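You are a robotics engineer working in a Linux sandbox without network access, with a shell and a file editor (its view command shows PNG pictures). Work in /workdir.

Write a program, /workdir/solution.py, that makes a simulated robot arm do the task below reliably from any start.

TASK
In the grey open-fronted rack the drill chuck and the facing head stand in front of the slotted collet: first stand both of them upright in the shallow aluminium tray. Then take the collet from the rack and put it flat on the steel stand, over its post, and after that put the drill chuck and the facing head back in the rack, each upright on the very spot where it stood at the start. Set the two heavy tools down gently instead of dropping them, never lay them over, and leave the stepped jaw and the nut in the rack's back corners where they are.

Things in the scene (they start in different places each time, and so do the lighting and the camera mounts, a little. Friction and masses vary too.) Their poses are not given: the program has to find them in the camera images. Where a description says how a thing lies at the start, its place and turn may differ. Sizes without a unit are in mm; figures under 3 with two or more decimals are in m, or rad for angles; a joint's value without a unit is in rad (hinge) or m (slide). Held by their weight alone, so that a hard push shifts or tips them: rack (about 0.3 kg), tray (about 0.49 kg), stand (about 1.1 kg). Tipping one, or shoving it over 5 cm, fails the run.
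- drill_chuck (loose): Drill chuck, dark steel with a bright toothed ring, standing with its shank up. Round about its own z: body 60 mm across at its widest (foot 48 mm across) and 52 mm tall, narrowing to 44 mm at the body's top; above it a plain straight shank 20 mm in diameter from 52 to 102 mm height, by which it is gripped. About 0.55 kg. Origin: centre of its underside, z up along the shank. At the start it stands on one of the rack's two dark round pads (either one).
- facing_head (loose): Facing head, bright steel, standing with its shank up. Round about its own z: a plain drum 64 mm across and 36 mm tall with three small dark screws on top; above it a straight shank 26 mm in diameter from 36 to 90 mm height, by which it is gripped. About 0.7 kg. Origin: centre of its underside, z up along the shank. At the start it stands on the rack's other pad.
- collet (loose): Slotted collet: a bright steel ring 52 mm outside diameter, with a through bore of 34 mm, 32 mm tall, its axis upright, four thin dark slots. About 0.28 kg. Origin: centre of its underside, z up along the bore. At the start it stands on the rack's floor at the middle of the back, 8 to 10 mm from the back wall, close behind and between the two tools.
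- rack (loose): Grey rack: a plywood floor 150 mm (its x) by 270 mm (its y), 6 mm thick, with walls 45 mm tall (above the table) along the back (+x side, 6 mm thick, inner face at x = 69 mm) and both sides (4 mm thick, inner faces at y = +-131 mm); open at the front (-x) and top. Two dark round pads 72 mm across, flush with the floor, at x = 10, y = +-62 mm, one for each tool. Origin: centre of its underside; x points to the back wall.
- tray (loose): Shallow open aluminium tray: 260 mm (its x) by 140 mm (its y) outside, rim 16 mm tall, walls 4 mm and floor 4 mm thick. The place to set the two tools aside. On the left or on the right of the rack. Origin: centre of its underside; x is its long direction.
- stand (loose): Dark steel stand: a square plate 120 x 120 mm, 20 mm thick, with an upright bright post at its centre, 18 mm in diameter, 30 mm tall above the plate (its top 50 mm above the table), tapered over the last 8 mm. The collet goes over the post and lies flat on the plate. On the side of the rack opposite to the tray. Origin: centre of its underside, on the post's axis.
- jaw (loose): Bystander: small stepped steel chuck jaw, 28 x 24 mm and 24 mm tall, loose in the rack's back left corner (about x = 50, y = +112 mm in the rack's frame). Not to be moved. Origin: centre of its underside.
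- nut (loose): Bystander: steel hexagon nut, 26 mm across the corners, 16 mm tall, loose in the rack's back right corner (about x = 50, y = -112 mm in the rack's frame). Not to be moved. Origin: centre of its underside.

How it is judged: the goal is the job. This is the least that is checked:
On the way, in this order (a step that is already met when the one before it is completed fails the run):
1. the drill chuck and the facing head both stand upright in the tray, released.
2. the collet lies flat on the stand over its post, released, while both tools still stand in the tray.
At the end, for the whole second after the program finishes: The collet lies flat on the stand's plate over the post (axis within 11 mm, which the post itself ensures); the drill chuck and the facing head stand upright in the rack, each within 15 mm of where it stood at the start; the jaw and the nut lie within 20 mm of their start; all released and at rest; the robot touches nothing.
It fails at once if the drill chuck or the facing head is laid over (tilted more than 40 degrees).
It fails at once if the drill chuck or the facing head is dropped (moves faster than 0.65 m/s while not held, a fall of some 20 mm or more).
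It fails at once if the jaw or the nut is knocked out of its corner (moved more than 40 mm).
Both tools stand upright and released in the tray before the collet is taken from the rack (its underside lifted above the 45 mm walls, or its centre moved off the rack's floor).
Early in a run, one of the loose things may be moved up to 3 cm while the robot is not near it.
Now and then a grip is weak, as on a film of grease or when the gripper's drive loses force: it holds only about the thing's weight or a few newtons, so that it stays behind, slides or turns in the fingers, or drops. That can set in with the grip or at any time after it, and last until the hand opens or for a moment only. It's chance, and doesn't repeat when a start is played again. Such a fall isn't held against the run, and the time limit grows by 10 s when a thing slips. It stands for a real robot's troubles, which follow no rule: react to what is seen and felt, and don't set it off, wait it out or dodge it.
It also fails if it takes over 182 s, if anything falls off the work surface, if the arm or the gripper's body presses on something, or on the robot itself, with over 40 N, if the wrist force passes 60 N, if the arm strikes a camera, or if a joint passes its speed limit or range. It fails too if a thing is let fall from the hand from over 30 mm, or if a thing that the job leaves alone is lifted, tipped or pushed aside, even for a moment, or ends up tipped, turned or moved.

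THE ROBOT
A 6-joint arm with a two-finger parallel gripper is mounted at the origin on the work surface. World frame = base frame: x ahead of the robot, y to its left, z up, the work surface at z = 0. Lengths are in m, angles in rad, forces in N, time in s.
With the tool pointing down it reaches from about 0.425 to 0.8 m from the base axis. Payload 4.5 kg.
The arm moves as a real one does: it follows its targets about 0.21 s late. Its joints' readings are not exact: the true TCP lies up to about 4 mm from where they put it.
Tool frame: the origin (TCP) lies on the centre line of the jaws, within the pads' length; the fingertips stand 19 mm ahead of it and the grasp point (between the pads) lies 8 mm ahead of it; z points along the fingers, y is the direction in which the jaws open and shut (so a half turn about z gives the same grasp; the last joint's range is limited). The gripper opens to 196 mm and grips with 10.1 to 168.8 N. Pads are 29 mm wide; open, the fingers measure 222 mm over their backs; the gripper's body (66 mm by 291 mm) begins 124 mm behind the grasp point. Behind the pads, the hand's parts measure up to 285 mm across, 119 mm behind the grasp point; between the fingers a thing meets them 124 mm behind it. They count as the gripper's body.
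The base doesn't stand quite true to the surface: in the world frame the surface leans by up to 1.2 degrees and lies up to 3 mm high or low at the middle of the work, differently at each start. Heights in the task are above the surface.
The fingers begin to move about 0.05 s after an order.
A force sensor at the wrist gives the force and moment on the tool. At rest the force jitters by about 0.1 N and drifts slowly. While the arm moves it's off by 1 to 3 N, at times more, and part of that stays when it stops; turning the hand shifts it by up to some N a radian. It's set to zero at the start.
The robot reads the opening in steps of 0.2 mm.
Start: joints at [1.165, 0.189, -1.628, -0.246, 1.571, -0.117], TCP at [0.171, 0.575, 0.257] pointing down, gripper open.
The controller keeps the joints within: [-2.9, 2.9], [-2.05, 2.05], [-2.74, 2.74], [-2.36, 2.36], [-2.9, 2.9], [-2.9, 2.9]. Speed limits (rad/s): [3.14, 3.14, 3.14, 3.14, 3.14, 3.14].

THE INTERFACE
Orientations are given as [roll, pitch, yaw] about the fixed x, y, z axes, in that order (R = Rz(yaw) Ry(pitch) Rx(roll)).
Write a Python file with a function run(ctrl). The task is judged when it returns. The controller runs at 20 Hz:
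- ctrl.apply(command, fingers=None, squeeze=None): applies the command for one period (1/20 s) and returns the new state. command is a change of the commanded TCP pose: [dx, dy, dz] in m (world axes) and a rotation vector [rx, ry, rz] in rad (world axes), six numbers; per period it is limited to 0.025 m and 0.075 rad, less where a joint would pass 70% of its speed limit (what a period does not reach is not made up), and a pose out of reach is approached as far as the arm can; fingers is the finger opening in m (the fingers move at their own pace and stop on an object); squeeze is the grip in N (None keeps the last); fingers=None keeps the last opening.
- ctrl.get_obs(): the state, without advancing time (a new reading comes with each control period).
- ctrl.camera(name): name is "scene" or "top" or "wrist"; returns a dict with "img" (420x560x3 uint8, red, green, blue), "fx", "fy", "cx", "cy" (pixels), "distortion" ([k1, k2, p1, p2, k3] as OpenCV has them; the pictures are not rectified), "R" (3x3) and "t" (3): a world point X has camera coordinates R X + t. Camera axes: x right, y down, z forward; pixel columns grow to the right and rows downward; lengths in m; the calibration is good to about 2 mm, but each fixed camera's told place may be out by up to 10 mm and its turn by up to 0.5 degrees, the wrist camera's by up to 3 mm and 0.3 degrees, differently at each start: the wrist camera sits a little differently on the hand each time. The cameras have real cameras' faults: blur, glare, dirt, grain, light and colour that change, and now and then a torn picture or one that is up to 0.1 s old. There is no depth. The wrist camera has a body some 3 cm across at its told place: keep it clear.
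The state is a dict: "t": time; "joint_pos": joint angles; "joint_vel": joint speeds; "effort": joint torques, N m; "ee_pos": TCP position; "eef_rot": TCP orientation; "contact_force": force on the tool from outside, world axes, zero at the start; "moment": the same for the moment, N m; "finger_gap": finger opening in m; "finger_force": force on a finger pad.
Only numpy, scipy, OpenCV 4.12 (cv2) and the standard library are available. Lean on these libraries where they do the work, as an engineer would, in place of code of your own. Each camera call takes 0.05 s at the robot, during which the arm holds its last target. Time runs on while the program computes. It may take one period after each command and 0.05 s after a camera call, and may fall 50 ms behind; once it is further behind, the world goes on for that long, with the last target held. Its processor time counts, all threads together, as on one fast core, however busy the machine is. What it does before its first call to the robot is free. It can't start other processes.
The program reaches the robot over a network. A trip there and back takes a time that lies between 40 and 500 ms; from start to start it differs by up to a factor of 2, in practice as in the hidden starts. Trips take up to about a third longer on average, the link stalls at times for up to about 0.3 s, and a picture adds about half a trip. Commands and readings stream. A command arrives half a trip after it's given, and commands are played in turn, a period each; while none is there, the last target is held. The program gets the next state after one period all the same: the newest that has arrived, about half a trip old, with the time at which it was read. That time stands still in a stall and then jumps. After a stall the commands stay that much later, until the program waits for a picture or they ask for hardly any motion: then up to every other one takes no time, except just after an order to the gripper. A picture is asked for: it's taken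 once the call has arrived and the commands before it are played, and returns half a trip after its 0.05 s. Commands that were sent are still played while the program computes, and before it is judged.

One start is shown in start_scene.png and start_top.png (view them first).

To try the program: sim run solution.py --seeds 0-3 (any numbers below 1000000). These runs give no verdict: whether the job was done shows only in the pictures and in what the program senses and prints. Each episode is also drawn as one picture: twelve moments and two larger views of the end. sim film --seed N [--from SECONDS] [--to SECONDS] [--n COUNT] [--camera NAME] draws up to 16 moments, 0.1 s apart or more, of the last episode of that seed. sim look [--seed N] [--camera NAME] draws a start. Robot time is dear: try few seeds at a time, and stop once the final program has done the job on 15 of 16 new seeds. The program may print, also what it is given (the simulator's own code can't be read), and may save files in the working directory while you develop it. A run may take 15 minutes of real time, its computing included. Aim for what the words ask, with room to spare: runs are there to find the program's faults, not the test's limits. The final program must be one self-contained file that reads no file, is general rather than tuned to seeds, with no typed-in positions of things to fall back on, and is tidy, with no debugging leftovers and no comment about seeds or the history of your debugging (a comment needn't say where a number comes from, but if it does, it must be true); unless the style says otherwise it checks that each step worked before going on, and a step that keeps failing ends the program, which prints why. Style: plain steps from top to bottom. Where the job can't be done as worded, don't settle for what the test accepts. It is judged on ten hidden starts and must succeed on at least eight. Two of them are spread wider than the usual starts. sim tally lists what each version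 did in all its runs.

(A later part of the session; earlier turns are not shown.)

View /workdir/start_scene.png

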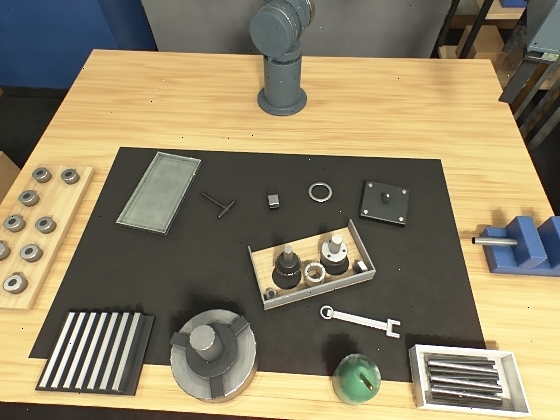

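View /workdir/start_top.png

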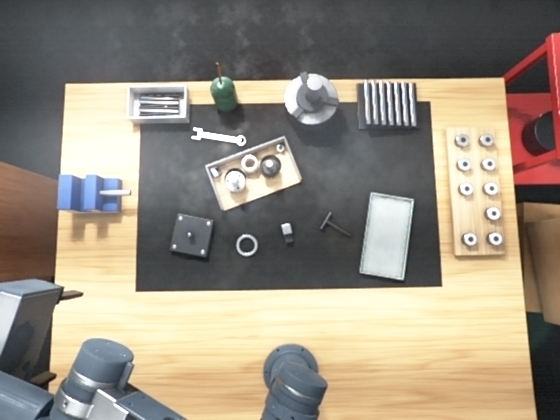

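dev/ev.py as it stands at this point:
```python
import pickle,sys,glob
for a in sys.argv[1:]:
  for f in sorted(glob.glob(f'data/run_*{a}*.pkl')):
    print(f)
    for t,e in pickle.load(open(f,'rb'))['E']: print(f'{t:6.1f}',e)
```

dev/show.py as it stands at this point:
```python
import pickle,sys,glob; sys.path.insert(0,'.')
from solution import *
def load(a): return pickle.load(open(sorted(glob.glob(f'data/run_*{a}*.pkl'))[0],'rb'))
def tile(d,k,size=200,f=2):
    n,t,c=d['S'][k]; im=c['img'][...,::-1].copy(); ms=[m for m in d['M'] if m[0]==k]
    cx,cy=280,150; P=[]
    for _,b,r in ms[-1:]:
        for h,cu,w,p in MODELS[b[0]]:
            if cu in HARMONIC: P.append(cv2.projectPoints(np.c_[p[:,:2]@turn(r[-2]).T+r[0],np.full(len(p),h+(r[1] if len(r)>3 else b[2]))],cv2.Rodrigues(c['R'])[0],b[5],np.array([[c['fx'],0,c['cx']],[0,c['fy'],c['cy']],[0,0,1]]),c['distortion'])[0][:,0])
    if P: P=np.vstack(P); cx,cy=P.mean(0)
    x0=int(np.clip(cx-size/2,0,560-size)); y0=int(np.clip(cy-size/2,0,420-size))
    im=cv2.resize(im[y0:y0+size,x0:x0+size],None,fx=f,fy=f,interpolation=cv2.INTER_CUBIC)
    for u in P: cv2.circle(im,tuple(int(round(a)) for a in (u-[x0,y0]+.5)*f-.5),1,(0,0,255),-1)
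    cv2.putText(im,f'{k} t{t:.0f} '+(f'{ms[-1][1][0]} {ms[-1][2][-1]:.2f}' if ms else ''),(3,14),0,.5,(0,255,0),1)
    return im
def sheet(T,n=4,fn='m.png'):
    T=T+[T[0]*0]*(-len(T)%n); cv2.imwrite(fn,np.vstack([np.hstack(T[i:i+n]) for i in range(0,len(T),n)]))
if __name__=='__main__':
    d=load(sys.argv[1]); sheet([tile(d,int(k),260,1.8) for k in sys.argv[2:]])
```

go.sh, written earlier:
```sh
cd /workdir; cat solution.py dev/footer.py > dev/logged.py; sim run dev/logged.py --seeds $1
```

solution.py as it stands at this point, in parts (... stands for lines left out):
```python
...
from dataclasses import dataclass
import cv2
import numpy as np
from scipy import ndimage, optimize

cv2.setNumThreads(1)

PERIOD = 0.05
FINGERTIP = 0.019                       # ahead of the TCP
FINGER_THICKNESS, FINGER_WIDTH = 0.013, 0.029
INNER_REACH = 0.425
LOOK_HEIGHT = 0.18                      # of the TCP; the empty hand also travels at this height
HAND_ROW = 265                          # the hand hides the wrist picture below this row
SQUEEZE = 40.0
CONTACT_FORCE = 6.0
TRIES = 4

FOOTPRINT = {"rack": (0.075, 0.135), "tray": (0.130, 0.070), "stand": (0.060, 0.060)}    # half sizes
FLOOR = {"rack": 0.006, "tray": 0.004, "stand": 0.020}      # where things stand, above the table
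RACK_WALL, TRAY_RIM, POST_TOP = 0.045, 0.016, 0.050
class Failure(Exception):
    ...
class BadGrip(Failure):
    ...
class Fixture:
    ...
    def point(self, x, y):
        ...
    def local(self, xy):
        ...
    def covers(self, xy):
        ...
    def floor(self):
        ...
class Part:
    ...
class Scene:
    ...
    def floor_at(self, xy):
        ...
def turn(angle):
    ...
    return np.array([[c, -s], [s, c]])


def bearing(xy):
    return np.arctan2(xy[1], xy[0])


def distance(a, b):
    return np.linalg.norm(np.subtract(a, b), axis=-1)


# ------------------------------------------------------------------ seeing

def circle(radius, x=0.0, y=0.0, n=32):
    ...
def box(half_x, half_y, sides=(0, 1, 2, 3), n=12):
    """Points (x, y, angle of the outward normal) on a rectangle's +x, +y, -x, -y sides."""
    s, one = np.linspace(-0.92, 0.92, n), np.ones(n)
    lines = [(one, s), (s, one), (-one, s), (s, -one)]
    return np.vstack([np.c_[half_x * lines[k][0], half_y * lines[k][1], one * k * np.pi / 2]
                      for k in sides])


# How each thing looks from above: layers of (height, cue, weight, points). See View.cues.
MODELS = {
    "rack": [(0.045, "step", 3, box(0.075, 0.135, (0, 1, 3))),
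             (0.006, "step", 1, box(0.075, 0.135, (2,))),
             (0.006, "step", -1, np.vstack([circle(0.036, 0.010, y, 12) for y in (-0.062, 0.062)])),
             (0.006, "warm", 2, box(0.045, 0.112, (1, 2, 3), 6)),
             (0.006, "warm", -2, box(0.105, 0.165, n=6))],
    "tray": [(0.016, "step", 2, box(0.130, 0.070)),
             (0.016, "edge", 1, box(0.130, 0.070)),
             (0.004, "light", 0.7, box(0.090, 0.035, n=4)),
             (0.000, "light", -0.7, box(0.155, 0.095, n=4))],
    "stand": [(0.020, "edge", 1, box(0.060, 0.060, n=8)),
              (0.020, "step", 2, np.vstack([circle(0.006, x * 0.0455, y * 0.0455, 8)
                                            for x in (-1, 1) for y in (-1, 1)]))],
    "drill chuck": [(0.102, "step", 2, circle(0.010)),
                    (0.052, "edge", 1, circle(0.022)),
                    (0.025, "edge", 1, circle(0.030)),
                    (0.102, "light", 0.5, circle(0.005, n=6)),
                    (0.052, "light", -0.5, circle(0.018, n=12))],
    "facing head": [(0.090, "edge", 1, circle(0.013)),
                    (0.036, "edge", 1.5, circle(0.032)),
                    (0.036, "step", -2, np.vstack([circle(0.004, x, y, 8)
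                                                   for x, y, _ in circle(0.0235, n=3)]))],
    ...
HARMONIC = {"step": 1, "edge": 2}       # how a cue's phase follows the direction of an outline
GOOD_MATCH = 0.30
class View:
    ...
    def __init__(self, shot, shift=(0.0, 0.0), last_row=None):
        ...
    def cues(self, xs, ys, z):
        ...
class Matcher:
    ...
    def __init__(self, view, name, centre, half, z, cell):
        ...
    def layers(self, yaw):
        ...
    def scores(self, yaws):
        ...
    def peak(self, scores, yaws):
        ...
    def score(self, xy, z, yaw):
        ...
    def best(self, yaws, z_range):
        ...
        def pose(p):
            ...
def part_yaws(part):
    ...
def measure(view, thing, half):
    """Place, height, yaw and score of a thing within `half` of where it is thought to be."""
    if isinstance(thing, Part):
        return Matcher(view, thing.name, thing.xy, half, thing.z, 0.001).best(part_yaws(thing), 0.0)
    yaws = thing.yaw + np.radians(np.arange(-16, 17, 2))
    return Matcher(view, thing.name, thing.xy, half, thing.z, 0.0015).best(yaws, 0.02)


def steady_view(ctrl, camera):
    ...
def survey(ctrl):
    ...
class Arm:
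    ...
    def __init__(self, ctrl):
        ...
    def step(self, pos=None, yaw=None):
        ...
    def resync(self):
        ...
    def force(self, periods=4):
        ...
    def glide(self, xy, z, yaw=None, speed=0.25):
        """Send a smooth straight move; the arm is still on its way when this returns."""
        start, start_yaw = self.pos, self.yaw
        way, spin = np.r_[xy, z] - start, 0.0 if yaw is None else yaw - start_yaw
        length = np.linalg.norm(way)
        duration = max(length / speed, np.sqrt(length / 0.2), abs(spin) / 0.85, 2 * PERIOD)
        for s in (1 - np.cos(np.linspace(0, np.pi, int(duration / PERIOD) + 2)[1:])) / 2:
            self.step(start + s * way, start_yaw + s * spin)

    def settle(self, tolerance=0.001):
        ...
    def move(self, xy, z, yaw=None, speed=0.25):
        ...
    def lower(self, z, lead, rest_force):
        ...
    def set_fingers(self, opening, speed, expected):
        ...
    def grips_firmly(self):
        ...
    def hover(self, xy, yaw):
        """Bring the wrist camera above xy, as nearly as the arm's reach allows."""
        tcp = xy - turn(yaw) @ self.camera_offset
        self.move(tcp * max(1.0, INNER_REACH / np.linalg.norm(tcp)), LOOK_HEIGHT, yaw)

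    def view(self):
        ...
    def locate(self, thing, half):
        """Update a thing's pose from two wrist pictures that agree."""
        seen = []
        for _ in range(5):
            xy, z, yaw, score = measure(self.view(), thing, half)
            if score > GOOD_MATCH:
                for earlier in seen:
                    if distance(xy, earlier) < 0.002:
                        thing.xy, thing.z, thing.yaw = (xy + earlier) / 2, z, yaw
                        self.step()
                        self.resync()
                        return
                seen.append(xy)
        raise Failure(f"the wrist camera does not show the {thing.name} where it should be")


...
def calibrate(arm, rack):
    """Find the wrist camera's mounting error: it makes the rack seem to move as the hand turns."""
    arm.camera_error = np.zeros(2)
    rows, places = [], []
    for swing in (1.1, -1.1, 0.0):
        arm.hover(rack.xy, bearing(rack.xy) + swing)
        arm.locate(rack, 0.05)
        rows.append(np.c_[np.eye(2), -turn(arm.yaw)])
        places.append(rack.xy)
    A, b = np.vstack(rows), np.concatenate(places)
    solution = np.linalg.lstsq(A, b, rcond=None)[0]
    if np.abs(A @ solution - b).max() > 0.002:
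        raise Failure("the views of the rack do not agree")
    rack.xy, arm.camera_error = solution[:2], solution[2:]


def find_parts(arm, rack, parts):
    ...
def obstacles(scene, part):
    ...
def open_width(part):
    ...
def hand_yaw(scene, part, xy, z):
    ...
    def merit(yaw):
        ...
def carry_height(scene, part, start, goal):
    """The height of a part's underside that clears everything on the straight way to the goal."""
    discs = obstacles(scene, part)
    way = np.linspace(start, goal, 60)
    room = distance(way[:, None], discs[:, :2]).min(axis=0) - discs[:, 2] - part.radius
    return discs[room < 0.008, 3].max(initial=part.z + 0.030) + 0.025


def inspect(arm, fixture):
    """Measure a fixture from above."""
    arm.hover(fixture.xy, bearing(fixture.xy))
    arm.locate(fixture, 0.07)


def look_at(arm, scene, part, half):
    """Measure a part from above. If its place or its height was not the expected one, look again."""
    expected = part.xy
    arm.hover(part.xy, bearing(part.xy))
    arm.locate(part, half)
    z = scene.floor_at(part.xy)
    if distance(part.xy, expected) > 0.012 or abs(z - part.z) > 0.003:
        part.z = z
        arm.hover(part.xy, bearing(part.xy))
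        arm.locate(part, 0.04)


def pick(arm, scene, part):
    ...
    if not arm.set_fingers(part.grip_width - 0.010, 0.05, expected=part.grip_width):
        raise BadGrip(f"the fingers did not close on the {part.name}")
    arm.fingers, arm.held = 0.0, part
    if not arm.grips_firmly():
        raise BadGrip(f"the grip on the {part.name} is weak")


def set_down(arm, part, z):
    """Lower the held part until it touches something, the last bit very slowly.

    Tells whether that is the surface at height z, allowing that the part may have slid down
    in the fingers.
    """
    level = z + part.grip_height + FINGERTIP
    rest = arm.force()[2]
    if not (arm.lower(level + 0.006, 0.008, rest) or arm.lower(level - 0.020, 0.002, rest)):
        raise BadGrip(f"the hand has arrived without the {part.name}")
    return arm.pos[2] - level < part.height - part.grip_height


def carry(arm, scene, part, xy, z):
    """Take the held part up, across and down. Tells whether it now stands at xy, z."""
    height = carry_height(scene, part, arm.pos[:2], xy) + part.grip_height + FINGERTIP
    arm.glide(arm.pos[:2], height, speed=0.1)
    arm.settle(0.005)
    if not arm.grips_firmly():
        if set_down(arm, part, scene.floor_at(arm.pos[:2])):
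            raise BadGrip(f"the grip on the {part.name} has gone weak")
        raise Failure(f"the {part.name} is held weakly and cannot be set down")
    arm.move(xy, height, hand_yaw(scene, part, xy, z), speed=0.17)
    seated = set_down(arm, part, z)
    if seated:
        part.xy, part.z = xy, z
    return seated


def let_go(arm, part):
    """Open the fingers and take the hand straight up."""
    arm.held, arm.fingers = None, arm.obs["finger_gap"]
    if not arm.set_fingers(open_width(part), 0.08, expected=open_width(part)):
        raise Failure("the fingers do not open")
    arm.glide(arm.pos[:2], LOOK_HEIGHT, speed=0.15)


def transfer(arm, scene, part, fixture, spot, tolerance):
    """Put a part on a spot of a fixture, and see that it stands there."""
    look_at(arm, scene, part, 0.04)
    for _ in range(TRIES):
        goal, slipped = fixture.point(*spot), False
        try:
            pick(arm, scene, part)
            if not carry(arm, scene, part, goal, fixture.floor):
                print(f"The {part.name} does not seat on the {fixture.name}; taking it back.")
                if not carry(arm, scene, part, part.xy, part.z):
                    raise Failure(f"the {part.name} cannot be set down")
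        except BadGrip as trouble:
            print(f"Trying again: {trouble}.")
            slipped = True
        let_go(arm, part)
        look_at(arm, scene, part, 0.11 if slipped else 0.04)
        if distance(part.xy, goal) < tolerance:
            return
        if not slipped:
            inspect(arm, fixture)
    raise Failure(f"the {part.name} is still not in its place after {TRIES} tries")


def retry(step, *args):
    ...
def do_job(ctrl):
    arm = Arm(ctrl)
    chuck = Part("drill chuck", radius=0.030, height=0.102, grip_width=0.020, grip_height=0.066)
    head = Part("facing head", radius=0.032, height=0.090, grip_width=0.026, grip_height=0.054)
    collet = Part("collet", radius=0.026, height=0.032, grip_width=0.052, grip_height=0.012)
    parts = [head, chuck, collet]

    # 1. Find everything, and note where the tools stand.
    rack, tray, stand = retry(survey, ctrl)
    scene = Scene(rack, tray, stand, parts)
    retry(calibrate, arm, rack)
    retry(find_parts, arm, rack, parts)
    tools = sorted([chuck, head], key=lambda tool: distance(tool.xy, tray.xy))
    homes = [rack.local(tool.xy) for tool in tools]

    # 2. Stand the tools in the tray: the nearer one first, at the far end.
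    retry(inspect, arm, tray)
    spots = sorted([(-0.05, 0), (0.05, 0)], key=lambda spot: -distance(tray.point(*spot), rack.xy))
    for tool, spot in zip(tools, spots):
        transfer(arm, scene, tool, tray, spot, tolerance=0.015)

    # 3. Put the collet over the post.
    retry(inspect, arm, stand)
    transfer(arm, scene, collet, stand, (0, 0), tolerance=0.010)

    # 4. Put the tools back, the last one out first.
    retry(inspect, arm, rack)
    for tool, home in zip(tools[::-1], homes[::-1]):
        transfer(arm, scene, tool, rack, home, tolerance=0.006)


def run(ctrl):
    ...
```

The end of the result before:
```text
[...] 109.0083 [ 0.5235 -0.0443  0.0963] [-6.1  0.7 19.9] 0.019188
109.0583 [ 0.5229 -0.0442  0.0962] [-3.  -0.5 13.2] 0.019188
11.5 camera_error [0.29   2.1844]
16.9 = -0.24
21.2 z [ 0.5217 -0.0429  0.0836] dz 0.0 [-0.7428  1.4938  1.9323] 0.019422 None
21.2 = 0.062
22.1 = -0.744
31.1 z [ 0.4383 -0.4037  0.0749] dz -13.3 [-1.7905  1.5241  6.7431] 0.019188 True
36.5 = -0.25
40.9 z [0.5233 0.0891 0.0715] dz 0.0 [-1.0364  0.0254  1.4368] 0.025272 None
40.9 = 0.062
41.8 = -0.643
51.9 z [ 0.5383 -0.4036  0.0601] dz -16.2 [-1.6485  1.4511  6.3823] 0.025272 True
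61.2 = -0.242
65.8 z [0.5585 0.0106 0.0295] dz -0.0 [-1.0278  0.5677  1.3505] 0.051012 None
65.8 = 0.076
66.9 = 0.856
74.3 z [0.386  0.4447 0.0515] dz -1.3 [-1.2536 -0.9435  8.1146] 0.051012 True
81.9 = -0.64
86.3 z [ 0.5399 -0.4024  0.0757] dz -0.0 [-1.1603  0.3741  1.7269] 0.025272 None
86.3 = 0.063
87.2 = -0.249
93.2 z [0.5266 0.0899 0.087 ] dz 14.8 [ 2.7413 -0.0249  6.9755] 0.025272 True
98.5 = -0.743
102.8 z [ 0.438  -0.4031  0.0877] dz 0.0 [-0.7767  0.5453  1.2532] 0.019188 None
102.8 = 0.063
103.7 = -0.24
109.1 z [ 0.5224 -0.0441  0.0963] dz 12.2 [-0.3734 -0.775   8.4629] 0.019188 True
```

```bash
cd /workdir; python3 dev/ev.py 018 | grep -E "measure" | cut -c1-130 | awk 'NR%2==0'; python3 - <<'E'
import sys; sys.path.insert(0,'dev')
from show import *
d=load('018_'); ks=[m[0] for m in d['M']][6:16:2]+[[m[0] for m in d['M']][18]]
sheet([tile(d,k,280,1.8) for k in ks],3)
E
```

View /workdir/m.png

```text
   5.7 measure 8 rack [0.5285 0.0227] d [-1.4792 -9.2666] z -7.4 yaw -0.264 score 0.54
   9.1 measure 10 rack [0.5245 0.023 ] d [-3.9602  0.2173] z -7.5 yaw -0.264 score 0.57
  11.2 measure 12 rack [0.5262 0.0217] d [ 1.6072 -1.2656] z -7.5 yaw -0.265 score 0.59
  14.4 measure 18 tray [ 0.4875 -0.4029] d [  5.5181 -30.8513] z -1.4 yaw 0.000 score 0.55
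  16.5 measure 20 drill chuck [ 0.5217 -0.0431] d [1.1587 0.1833] z -1.5 yaw -0.011 score 0.57
  33.5 measure 22 drill chuck [ 0.4382 -0.4026] d [0.7359 0.2516] z 2.6 yaw -0.003 score 0.45
  36.1 measure 24 facing head [0.5233 0.0891] d [-0.8242 -0.7583] z -1.5 yaw 1.392 score 0.55
  54.4 measure 26 facing head [ 0.5404 -0.4024] d [2.8637 0.4472] z 2.6 yaw 1.007 score 0.32
  58.3 measure 28 stand [0.3851 0.444 ] d [ -5.9053 -11.9538] z 1.3 yaw -0.201 score 0.73
  60.9 measure 30 collet [0.5584 0.0109] d [0.7034 0.1923] z -1.5 yaw -0.015 score 0.83
  76.8 measure 32 collet [0.3855 0.4446] d [0.4172 0.5778] z 21.3 yaw 0.068 score 0.88
  79.2 measure 34 rack [0.5264 0.0239] d [-0.1258  0.0434] z -7.4 yaw -0.264 score 0.67
  81.5 measure 36 facing head [ 0.5401 -0.4022] d [-0.0779  0.0258] z 2.6 yaw 0.978 score 0.34
  95.6 measure 38 facing head [0.5259 0.0911] d [1.9913 1.2184] z -1.4 yaw 1.393 score 0.55
  98.1 measure 40 drill chuck [ 0.4383 -0.4026] d [ 0.0529 -0.0279] z 2.6 yaw -0.063 score 0.46
 111.4 measure 42 drill chuck [ 0.5227 -0.0444] d [ 2.3037 -1.1706] z -1.4 yaw 0.033 score 0.57
```

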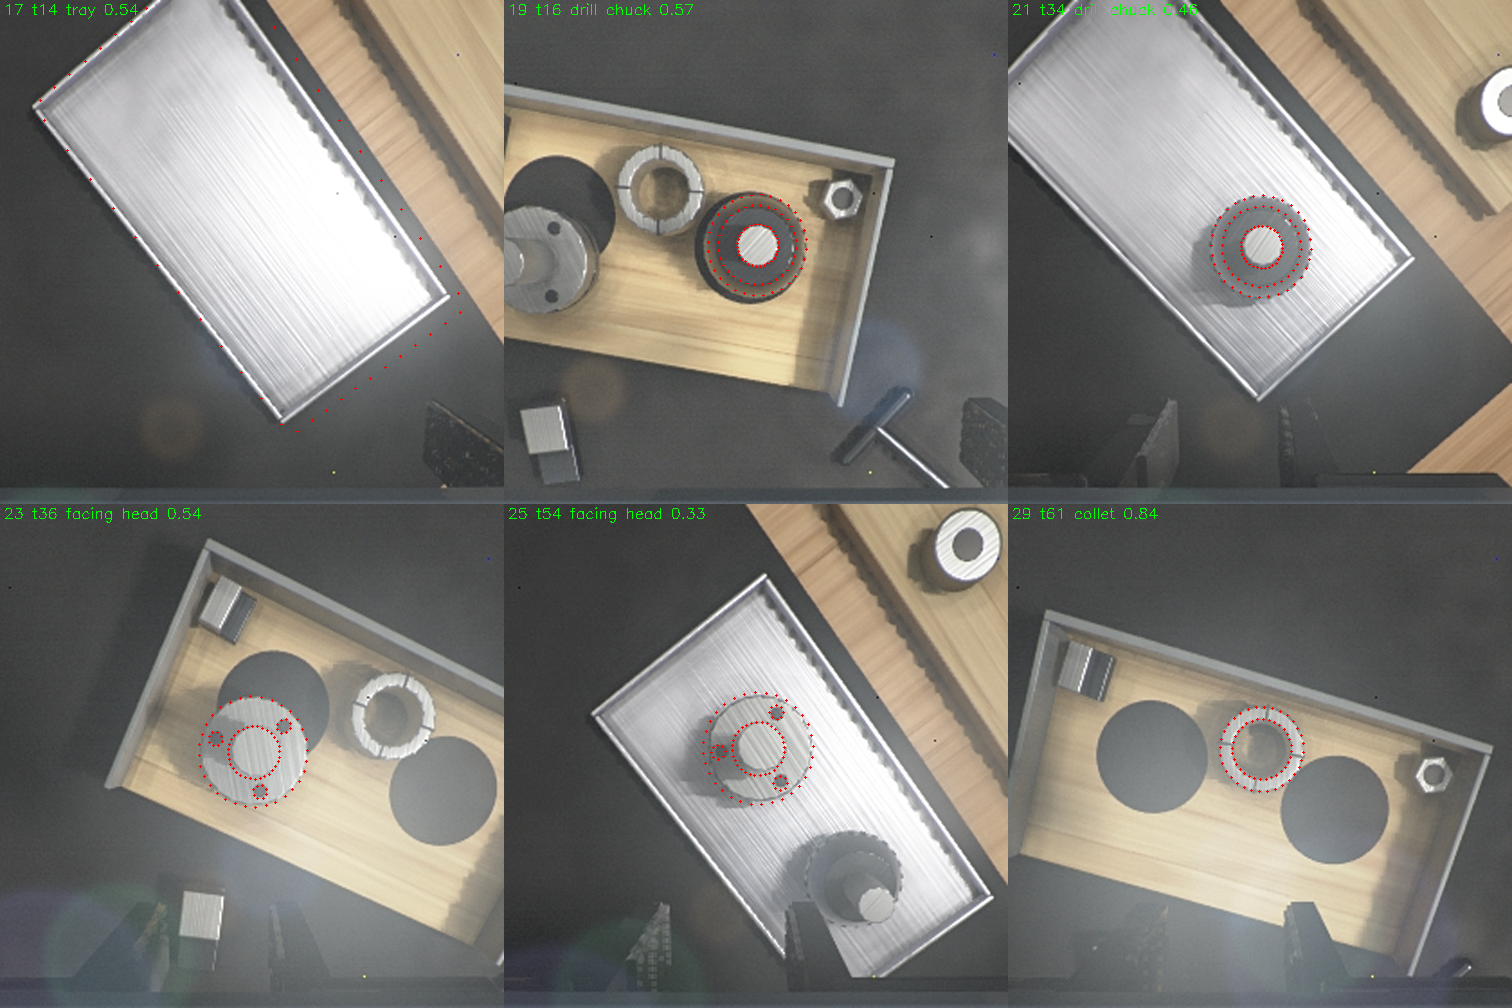

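```bash
cd /workdir; python3 - <<'E'
s=open('solution.py').read()
def rep(a,b):
    global s
    assert s.count(a)==1,a
    s=s.replace(a,b)
rep('''    """Place, height, yaw and score of a thing within `half` of where it is thought to be."""''','''    """Place, height, yaw and score of a thing within `half` of where it is thought to be.

    The table leans, so a fixture's height is searched for too; it shows in its apparent size.
    """''')
rep('''    return Matcher(view, thing.name, thing.xy, half, thing.z, 0.0015).best(yaws, 0.02)
''','''    fits = [Matcher(view, thing.name, thing.xy, half, thing.z + dz, 0.0015).best(yaws, 0.006)
            for dz in np.linspace(-0.012, 0.012, 5)]
    return max(fits, key=lambda fit: fit[-1])
''')
rep('''    retry(find_parts, arm, rack, parts)
''','''    tray.z = stand.z = rack.z
    retry(find_parts, arm, rack, parts)
''')
a=s.index("def set_down(");b=s.index("def let_go(")
s=s[:a]+'''def set_down(arm, part, z):
    """Lower the held part until it touches something, the last bit very slowly.

    Tells whether that is the surface at about z, allowing that the part may have slid down
    in the fingers. If so, the part's place is noted, with the height that was felt.
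    """
    level = z + part.grip_height + FINGERTIP
    rest = arm.force()[2]
    if not (arm.lower(level + 0.006, 0.008, rest) or arm.lower(level - 0.025, 0.002, rest)):
        raise Failure(f"the {part.name} finds nothing to stand on")
    early = arm.pos[2] - level
    if early > part.height - part.grip_height:
        return False
    part.xy, part.z = arm.pos[:2], z + min(early, 0.005)
    return True


def carry(arm, scene, part, xy, z):
    """Take the held part up, across and down. Tells whether it now stands at xy, z."""
    height = carry_height(scene, part, arm.pos[:2], xy) + part.grip_height + FINGERTIP
    arm.glide(arm.pos[:2], height, speed=0.1)
    arm.settle(0.005)
    if not arm.grips_firmly():
        if set_down(arm, part, scene.floor_at(arm.pos[:2])):
            raise BadGrip(f"the grip on the {part.name} has gone weak")
        raise Failure(f"the {part.name} is held weakly and cannot be set down")
    arm.move(xy, height, hand_yaw(scene, part, xy, z), speed=0.17)
    return set_down(arm, part, z)


'''+s[b:]
rep('''            if not carry(arm, scene, part, goal, fixture.floor):
                print''','''            if carry(arm, scene, part, goal, fixture.floor):
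                fixture.z += part.z - fixture.floor         # touch tells the height better than sight
            else:
                print''')
open('solution.py','w').write(s)
E
cat > dev/t_all.py <<'E'
import sys; sys.path.insert(0,'dev')
from show import *
import solution as S, time
from multiprocessing import Pool
def f(a):
    d=load('%03d_'%a); o=[];rz=0;H=[]
    for k,b,r in d['M'][::2]:
        v=View(d['S'][k][2],last_row=265); v.t=b[5]
        if b[0] in FLOOR:
            t=time.process_time(); x=measure(v,Fixture(b[0],b[1],b[3],rz),b[4]); t=time.process_time()-t
            if b[0]=='rack': rz=x[1]
            o.append(f'{b[0][:2]} {distance(x[0],r[0])*1000:.1f} z{x[1]*1000:.0f}({r[1]*1000:.0f}) {x[3]:.2f}')
        elif b[0]=='facing head' and a!=18:
            h=[]
            for r1,r2,r3 in((.013,.032,.0235),(.0126,.032,.0235),(.0122,.032,.0235),(.013,.0315,.0235),(.013,.031,.0235),(.013,.0305,.0235),(.013,.032,.023),(.013,.032,.0225)):
                S.MODELS['stand2']=[(.09,'edge',1,circle(r1)),(.036,'edge',1.5,circle(r2)),(.036,'step',-2,np.vstack([circle(.004,x,y,8) for x,y,_ in circle(r3,n=3)]))]
                h.append(Matcher(v,'stand2',r[0],.01,r[1],.001).best([r[2]],0)[3])
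            H.append(h)
    return a,' | '.join(o)+f' {t:.2f}s',H
with Pool(4) as p: R=p.map(f,list(range(5,17))+[18])
for r in R: print(*r[:2])
H=np.vstack([r[2] for r in R if r[2]]); print(H.mean(0).round(3),H.min(0).round(3))
E
python3 dev/t_all.py
```

```text
5 ra 0.1 z0(1) 0.53 | ra 0.1 z-1(-1) 0.48 | ra 0.1 z-0(-0) 0.58 | tr 0.0 z3(3) 0.79 | st 0.6 z-0(-5) 0.67 | ra 0.0 z-0(-0) 0.62 0.35s
6 ra 0.0 z-4(-4) 0.58 | ra 0.2 z-4(-4) 0.61 | ra 0.1 z-4(-4) 0.66 | tr 0.3 z-12(-11) 0.73 | st 0.1 z-8(-8) 0.72 | ra 0.1 z-4(-4) 0.70 0.33s
7 ra 0.1 z-4(-4) 0.58 | ra 0.0 z-4(-4) 0.61 | ra 0.1 z-4(-4) 0.65 | tr 0.1 z-1(-1) 0.75 | st 0.3 z-13(-19) 0.73 | ra 0.2 z-4(-4) 0.70 0.33s
8 ra 0.2 z-8(-7) 0.53 | ra 0.1 z-7(-7) 0.57 | ra 0.0 z-6(-7) 0.60 | tr 0.0 z-12(-12) 0.80 | st 0.2 z-0(-6) 0.69 | ra 0.1 z-7(-7) 0.65 0.33s
9 ra 0.0 z-2(-2) 0.50 | ra 0.2 z-2(-2) 0.47 | ra 0.0 z-2(-2) 0.60 | tr 9.7 z-5(-7) 0.77 | st 0.1 z-7(-7) 0.70 | ra 0.0 z-2(-2) 0.64 0.32s
10 ra 0.2 z-8(-8) 0.55 | ra 0.1 z-8(-8) 0.60 | ra 0.1 z-8(-8) 0.62 | tr 0.2 z-8(-9) 0.84 | st 0.2 z-8(-9) 0.67 | ra 0.1 z-8(-9) 0.68 0.33s
11 ra 0.2 z-4(-4) 0.55 | ra 0.2 z-4(-5) 0.54 | ra 0.2 z-4(-4) 0.59 | tr 0.1 z-10(-10) 0.77 | st 0.1 z-3(-3) 0.74 | ra 0.1 z-4(-4) 0.64 0.32s
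12 ra 0.1 z-8(-8) 0.52 | ra 0.6 z-8(-8) 0.57 | ra 0.0 z-7(-7) 0.58 | tr 0.0 z-4(-4) 0.80 | st 0.2 z-12(-15) 0.69 | ra 0.1 z-7(-9) 0.66 0.33s
13 ra 0.0 z-1(-1) 0.48 | ra 0.0 z-2(-2) 0.54 | ra 0.5 z-1(-1) 0.57 | tr 0.1 z-1(-1) 0.76 | st 0.3 z-1(-2) 0.79 | ra 0.0 z-2(-1) 0.62 0.32s
14 ra 0.2 z-3(-3) 0.57 | ra 0.2 z-3(-3) 0.60 | ra 0.0 z-3(-3) 0.65 | tr 0.1 z-2(-2) 0.82 | st 0.3 z-7(-7) 0.78 | ra 0.1 z-3(-3) 0.71 0.33s
15 ra 0.1 z-6(-6) 0.56 | ra 0.1 z-7(-7) 0.51 | ra 0.2 z-7(-6) 0.61 | tr 0.1 z-10(-9) 0.82 | st 0.2 z-11(-11) 0.71 | ra 0.1 z-6(-6) 0.62 0.31s
16 ra 0.0 z-2(-2) 0.59 | ra 0.1 z-2(-3) 0.56 | ra 0.1 z-2(-2) 0.66 | tr 0.1 z-3(-3) 0.79 | st 0.1 z-4(-6) 0.75 | ra 0.1 z-2(-2) 0.70 0.36s
18 ra 0.2 z-7(-8) 0.54 | ra 0.5 z-7(-7) 0.58 | ra 0.2 z-7(-8) 0.60 | tr 6.6 z-17(-1) 0.73 | st 0.0 z1(1) 0.72 | ra 0.1 z-8(-7) 0.68 0.33s
[0.554 0.562 0.571 0.549 0.541 0.538 0.566 0.542] [0.47  0.488 0.505 0.465 0.444 0.441 0.487 0.456]
```

```bash
cd /workdir; sed -i 's/(0.090, "edge", 1, circle(0.013))/(0.090, "edge", 1, circle(0.0123))/; s/circle(0.0235, n=3)/circle(0.0232, n=3)/' solution.py; md5sum solution.py; sim run solution.py --seeds 400-403
```

```text
8a5e04c03d879ecb2d4829582252ba32  solution.py
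seed 400: ran (32.68 s, 3.62 s of it while the program computed)
  peaks (forces smoothed over 0.04 s; joint_speed as a share of its limit): {'wrist_N': 10.74, 'joint_speed': 0.47}
  printed:
    Stopped: the wrist camera does not show the drill chuck where it should be.
seed 401: ran (110.19 s, 4.18 s of it while the program computed)
  peaks (forces smoothed over 0.04 s; joint_speed as a share of its limit): {'wrist_N': 11.2, 'joint_speed': 0.47}
  printed:
    Done.
seed 402: ran (107.27 s, 4.17 s of it while the program computed)
  peaks (forces smoothed over 0.04 s; joint_speed as a share of its limit): {'wrist_N': 12.26, 'joint_speed': 0.48}
  printed:
    Done.
seed 403: ran (109.24 s, 4.29 s of it while the program computed)
  peaks (forces smoothed over 0.04 s; joint_speed as a share of its limit): {'wrist_N': 9.63, 'joint_speed': 0.46}
  printed:
    Done.
seed 400 drawn, picture: /workdir/pics/film_34_400.png
seed 401 drawn, picture: /workdir/pics/film_34_401.png
seed 402 drawn, picture: /workdir/pics/film_34_402.png
seed 403 drawn, picture: /workdir/pics/film_34_403.png
4 run
```

View /workdir/pics/film_34_400.png

```bash
cd /workdir; bash dev/go.sh 400; python3 dev/ev.py 019 | tail -22| cut -c1-140; python3 - <<'E'
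import sys; sys.path.insert(0,'dev')
from show import *
d=load('019_'); ks=[m[0] for m in d['M']]
sheet([tile(d,k,200,2.4) for k in (ks[6],ks[8],ks[10],ks[-1])],4)
E
```

View /workdir/m.png

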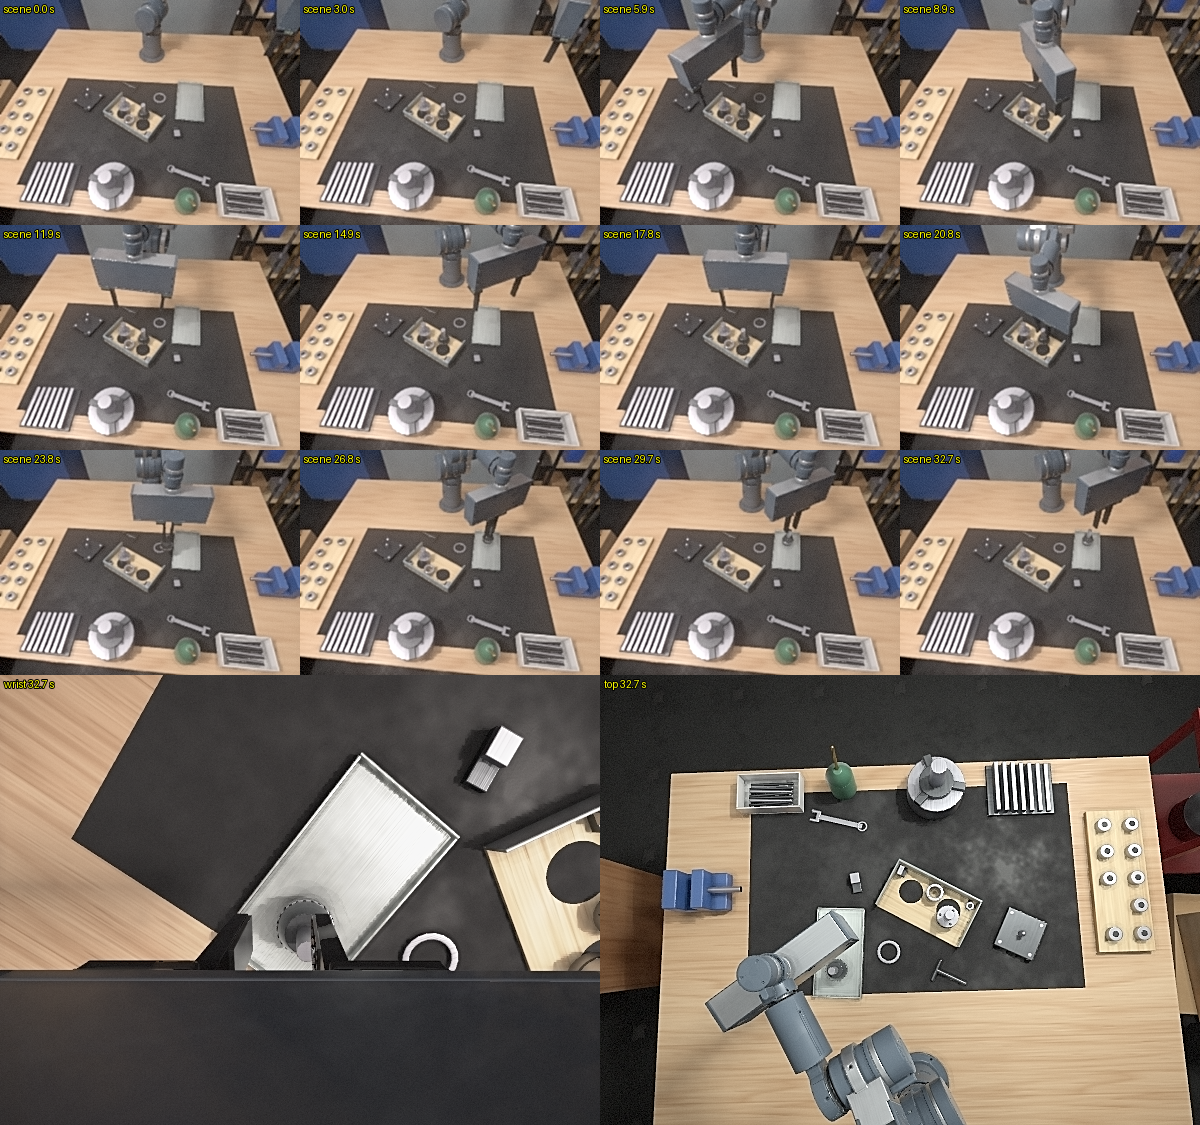

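```text
seed 400: ran (32.86 s, 3.52 s of it while the program computed)
  peaks (forces smoothed over 0.04 s; joint_speed as a share of its limit): {'wrist_N': 10.65, 'joint_speed': 0.47}
  printed:
    [30.7] Stopped: the wrist camera does not show the drill chuck where it should be.
    data/run_019_1e22.pkl
seed 400 drawn, picture: /workdir/pics/film_35_400.png
1 run
  15.0 measure 17 tray [0.3695 0.2194] d [-16.4749 -16.5618] z -1.4 yaw -0.060 score 0.60
  15.0 measure 18 tray [0.3695 0.2194] d [-16.4849 -16.5747] z -1.4 yaw -0.060 score 0.60
  16.0 > transfer   drill chuck tray 
  17.5 measure 19 drill chuck [0.4988 0.0024] d [-0.7025  0.1258] z 4.6 yaw -0.047 score 0.60
  17.5 measure 20 drill chuck [0.4988 0.0024] d [-0.6911  0.1385] z 4.6 yaw 0.029 score 0.60
  17.8 > pick   drill chuck
  17.8 > hand_yaw  drill chuck  
  17.8 = -0.519
  21.9 z [0.4989 0.0023 0.0896] dz -0.0 [-0.4466  0.5709 -0.1632] 0.019188 None
  21.9 > carry   drill chuck  
  21.9 > carry_height  drill chuck  
  21.9 = 0.06
  22.7 > hand_yaw  drill chuck  
  22.7 = 0.608
  28.6 z [0.3208 0.2228 0.0882] dz 0.0 [-2.9433 -1.9804 10.6597] 0.019188 True
  28.6 > let_go  drill chuck
  30.7 measure 21 drill chuck [0.3185 0.2234] d [-1.1208  0.98  ] z 2.7 yaw -0.004 score 0.26
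  30.7 measure 22 drill chuck [0.3183 0.2233] d [-1.3063  0.8787] z 2.7 yaw -0.030 score 0.26
  30.7 measure 23 drill chuck [0.3182 0.2234] d [-1.4094  0.9735] z 2.7 yaw -0.034 score 0.25
  30.7 measure 24 drill chuck [0.3182 0.2235] d [-1.4479  1.0223] z 2.7 yaw -0.039 score 0.25
  30.7 measure 25 drill chuck [0.3181 0.2235] d [-1.4804  1.0217] z 2.7 yaw -0.037 score 0.25
  30.7 Stopped: the wrist camera does not show the drill chuck where it should be.
```

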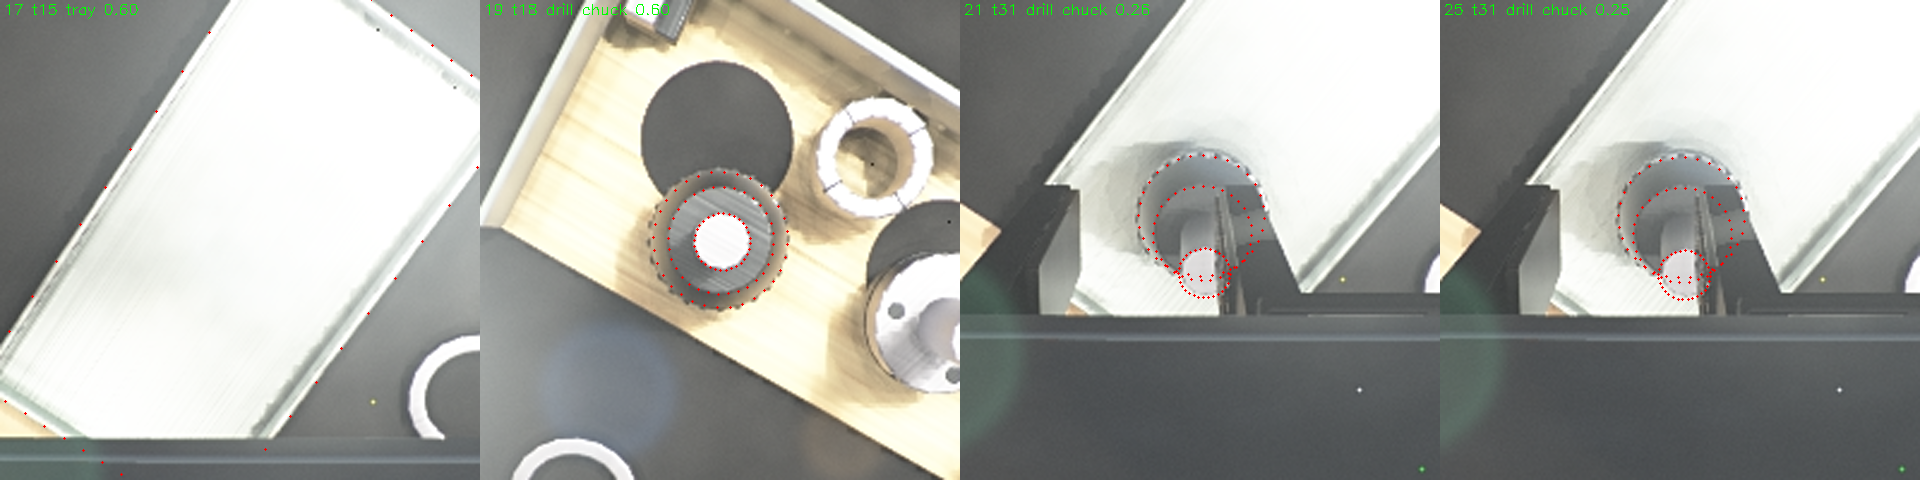

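```bash
cd /workdir; python3 - <<'E'
s=open('solution.py').read()
def rep(a,b):
    global s
    assert s.count(a)==1,a
    s=s.replace(a,b)
rep("INNER_REACH = 0.425","INNER_REACH, OUTER_REACH = 0.425, 0.8")
rep('''        """Send a smooth straight move; the arm is still on its way when this returns."""''','''        """Send a smooth move, straight but for going round the base; does not wait for the arm."""''')
rep('''        for s in (1 - np.cos(np.linspace(0, np.pi, int(duration / PERIOD) + 2)[1:])) / 2:
            self.step(start + s * way, start_yaw + s * spin)
''','''        radius = min(INNER_REACH, np.linalg.norm(start[:2]), np.linalg.norm(xy))
        for s in (1 - np.cos(np.linspace(0, np.pi, int(duration / PERIOD) + 2)[1:])) / 2:
            pos = start + s * way
            self.step(np.r_[outside(pos[:2], radius), pos[2]], start_yaw + s * spin)
''')
rep('''        tcp = xy - turn(yaw) @ self.camera_offset
        self.move(tcp * max(1.0, INNER_REACH / np.linalg.norm(tcp)), LOOK_HEIGHT, yaw)
''','''        self.move(outside(xy - turn(yaw) @ self.camera_offset, INNER_REACH), LOOK_HEIGHT, yaw)
''')
rep('''def distance(a, b):''','''def outside(xy, radius):
    """The point xy, pushed out to `radius` from the base if it lies nearer."""
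    return xy * max(1.0, radius / np.linalg.norm(xy))


def distance(a, b):''')
rep('''from two wrist pictures that agree."""''','''from two wrist pictures that agree; tells if there were such."""''')
rep('''                        return
                seen.append(xy)
        raise Failure(f"the wrist camera does not show the {thing.name} where it should be")
''','''                        return True
                seen.append(xy)
        return False

    def look(self, thing, half):
        """Measure a thing from above, or failing that from a little to either side."""
        yaw = bearing(thing.xy)
        if np.linalg.norm(thing.xy) < INNER_REACH + 0.055:
            yaw -= np.copysign(np.pi / 2, yaw)      # so near the base, the fingers would hide it
        for aside in (0.0, 0.05, -0.05):
            self.hover(thing.xy + turn(yaw) @ (0, aside), yaw)
            if self.locate(thing, half):
                return
        raise Failure(f"the wrist camera does not show the {thing.name} where it should be")
''')
rep('''        arm.locate(rack, 0.05)
''','''        if not arm.locate(rack, 0.05):
            raise Failure("the wrist camera does not show the rack")
''')
a=s.index("def inspect(");b=s.index("def look_at(")
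s=s[:a]+'''def tray_spots(tray, rack):
    """Two spots along the tray's middle, shifted towards the arm's reach; the far one first."""
    radius = np.linalg.norm(tray.xy)
    outward = np.clip(radius, INNER_REACH + 0.05, OUTER_REACH - 0.05) - radius
    shift = np.clip(outward, -0.025, 0.025) * np.sign(np.cos(tray.yaw - bearing(tray.xy)))
    spots = [(shift - 0.05, 0), (shift + 0.05, 0)]
    return sorted(spots, key=lambda spot: -distance(tray.point(*spot), rack.xy))


'''+s[b:]
rep('''    arm.hover(part.xy, bearing(part.xy))
    arm.locate(part, half)
''','''    arm.look(part, half)
''')
rep('''        arm.hover(part.xy, bearing(part.xy))
        arm.locate(part, 0.04)
''','''        arm.look(part, 0.04)
''')
rep("inspect(arm, fixture)","arm.look(fixture, 0.04)")
rep('''    retry(inspect, arm, tray)
    spots = sorted([(-0.05, 0), (0.05, 0)], key=lambda spot: -distance(tray.point(*spot), rack.xy))
    for tool, spot in zip(tools, spots):''','''    arm.look(tray, 0.07)
    for tool, spot in zip(tools, tray_spots(tray, rack)):''')
rep("retry(inspect, arm, stand)","arm.look(stand, 0.07)")
rep("retry(inspect, arm, rack)","arm.look(rack, 0.04)")
rep("def look_at(","def find_part(");s=s.replace("look_at(","find_part(")
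s=s.replace("find_part(","check_part(")
open('solution.py','w').write(s)
E
grep -n "check_part\|find_parts" solution.py; bash dev/go.sh 400; python3 dev/ev.py 020 | grep -E "measure|^ *[0-9.]+ z " | cut -c1-135 | awk '/ z \[/||NR%2==0'
```

```text
444:def find_parts(arm, rack, parts):
509:def check_part(arm, scene, part, half):
575:    check_part(arm, scene, part, 0.04)
590:        check_part(arm, scene, part, 0.11 if slipped else 0.04)
620:    retry(find_parts, arm, rack, parts)
seed 400: ran (108.26 s, 4.06 s of it while the program computed)
  peaks (forces smoothed over 0.04 s; joint_speed as a share of its limit): {'wrist_N': 12.34, 'joint_speed': 0.66}
  printed:
    [106.7] Done.
    data/run_020_1e22.pkl
seed 400 drawn, picture: /workdir/pics/film_36_400.png
1 run
   5.6 measure 8 rack [ 0.5067 -0.047 ] d [-7.2567  0.9884] z -1.7 yaw -0.516 score 0.40
   9.3 measure 10 rack [ 0.5027 -0.0441] d [-4.0745  2.9424] z -1.6 yaw -0.515 score 0.48
  11.8 measure 12 rack [ 0.5037 -0.0467] d [ 1.0003 -2.6246] z -1.4 yaw -0.516 score 0.50
  15.2 measure 18 tray [0.3699 0.2191] d [-16.1083 -16.9251] z -1.7 yaw -0.060 score 0.78
  17.9 measure 20 drill chuck [0.4989 0.0023] d [-0.5428 -0.003 ] z 4.6 yaw 0.002 score 0.60
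  22.2 z [0.4989 0.0023 0.0896] dz 0.0 [-0.4952  0.6798 -0.0009] 0.019188 None
  28.7 z [0.3458 0.2209 0.0883] dz 0.4 [-2.6018 -1.4337  5.4852] 0.019188 True
  32.1 measure 22 drill chuck [0.3452 0.2206] d [0.2042 0.002 ] z 2.7 yaw 0.029 score 0.55
  35.6 measure 24 facing head [ 0.4632 -0.098 ] d [ 0.9758 -0.7091] z 4.6 yaw 1.284 score 0.58
  41.7 z [ 0.4632 -0.0983  0.0776] dz 0.0 [-0.8882 -0.25    0.2973] 0.025272 None
  48.4 z [0.4461 0.2148 0.0772] dz 0.9 [-2.3332 -0.945   8.2129] 0.025272 True
  50.7 measure 26 facing head [0.446  0.2158] d [1.1864 1.2306] z 3.5 yaw 0.175 score 0.55
  53.3 measure 28 stand [ 0.4104 -0.3075] d [-7.5926  4.514 ] z -4.7 yaw -0.456 score 0.69
  55.3 measure 30 collet [ 0.5352 -0.0638] d [-0.281  -0.0981] z 4.6 yaw 0.018 score 0.82
  60.0 z [ 0.5353 -0.0637  0.0356] dz -0.0 [-1.3171 -0.6083  0.7445] 0.051246 None
  66.5 z [ 0.4114 -0.3083  0.0476] dz 0.7 [-2.4467  1.2846  9.4881] 0.051246 True
  69.0 measure 32 collet [ 0.412  -0.3078] d [ 1.5554 -0.2878] z 16.0 yaw 0.011 score 0.88
  70.8 measure 34 rack [ 0.5054 -0.0445] d [-0.0395  0.0274] z -1.4 yaw -0.514 score 0.54
  73.1 measure 36 facing head [0.4461 0.2159] d [0.0726 0.08  ] z 3.5 yaw 0.169 score 0.56
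  77.6 z [0.4461 0.2156 0.0765] dz -0.0 [-0.2204 -1.0931  0.371 ] 0.025272 None
  84.5 z [ 0.4633 -0.0979  0.077 ] dz -1.2 [-5.1153  0.306   6.4467] 0.025272 True
  88.4 measure 38 facing head [ 0.4633 -0.0974] d [ 1.0111 -0.0403] z 3.4 yaw 1.288 score 0.60
  91.8 measure 40 drill chuck [0.3453 0.2207] d [0.1136 0.0862] z 2.7 yaw 0.027 score 0.55
  97.5 z [0.3454 0.2207 0.0878] dz 0.0 [-0.1263 -0.6146  0.206 ] 0.019188 None
 104.0 z [0.5006 0.0021 0.0891] dz 0.1 [-5.0066 -0.8941 10.5926] 0.019188 True
 106.4 measure 42 drill chuck [0.5005 0.0019] d [ 1.1564 -0.4529] z 3.4 yaw -0.020 score 0.55
```

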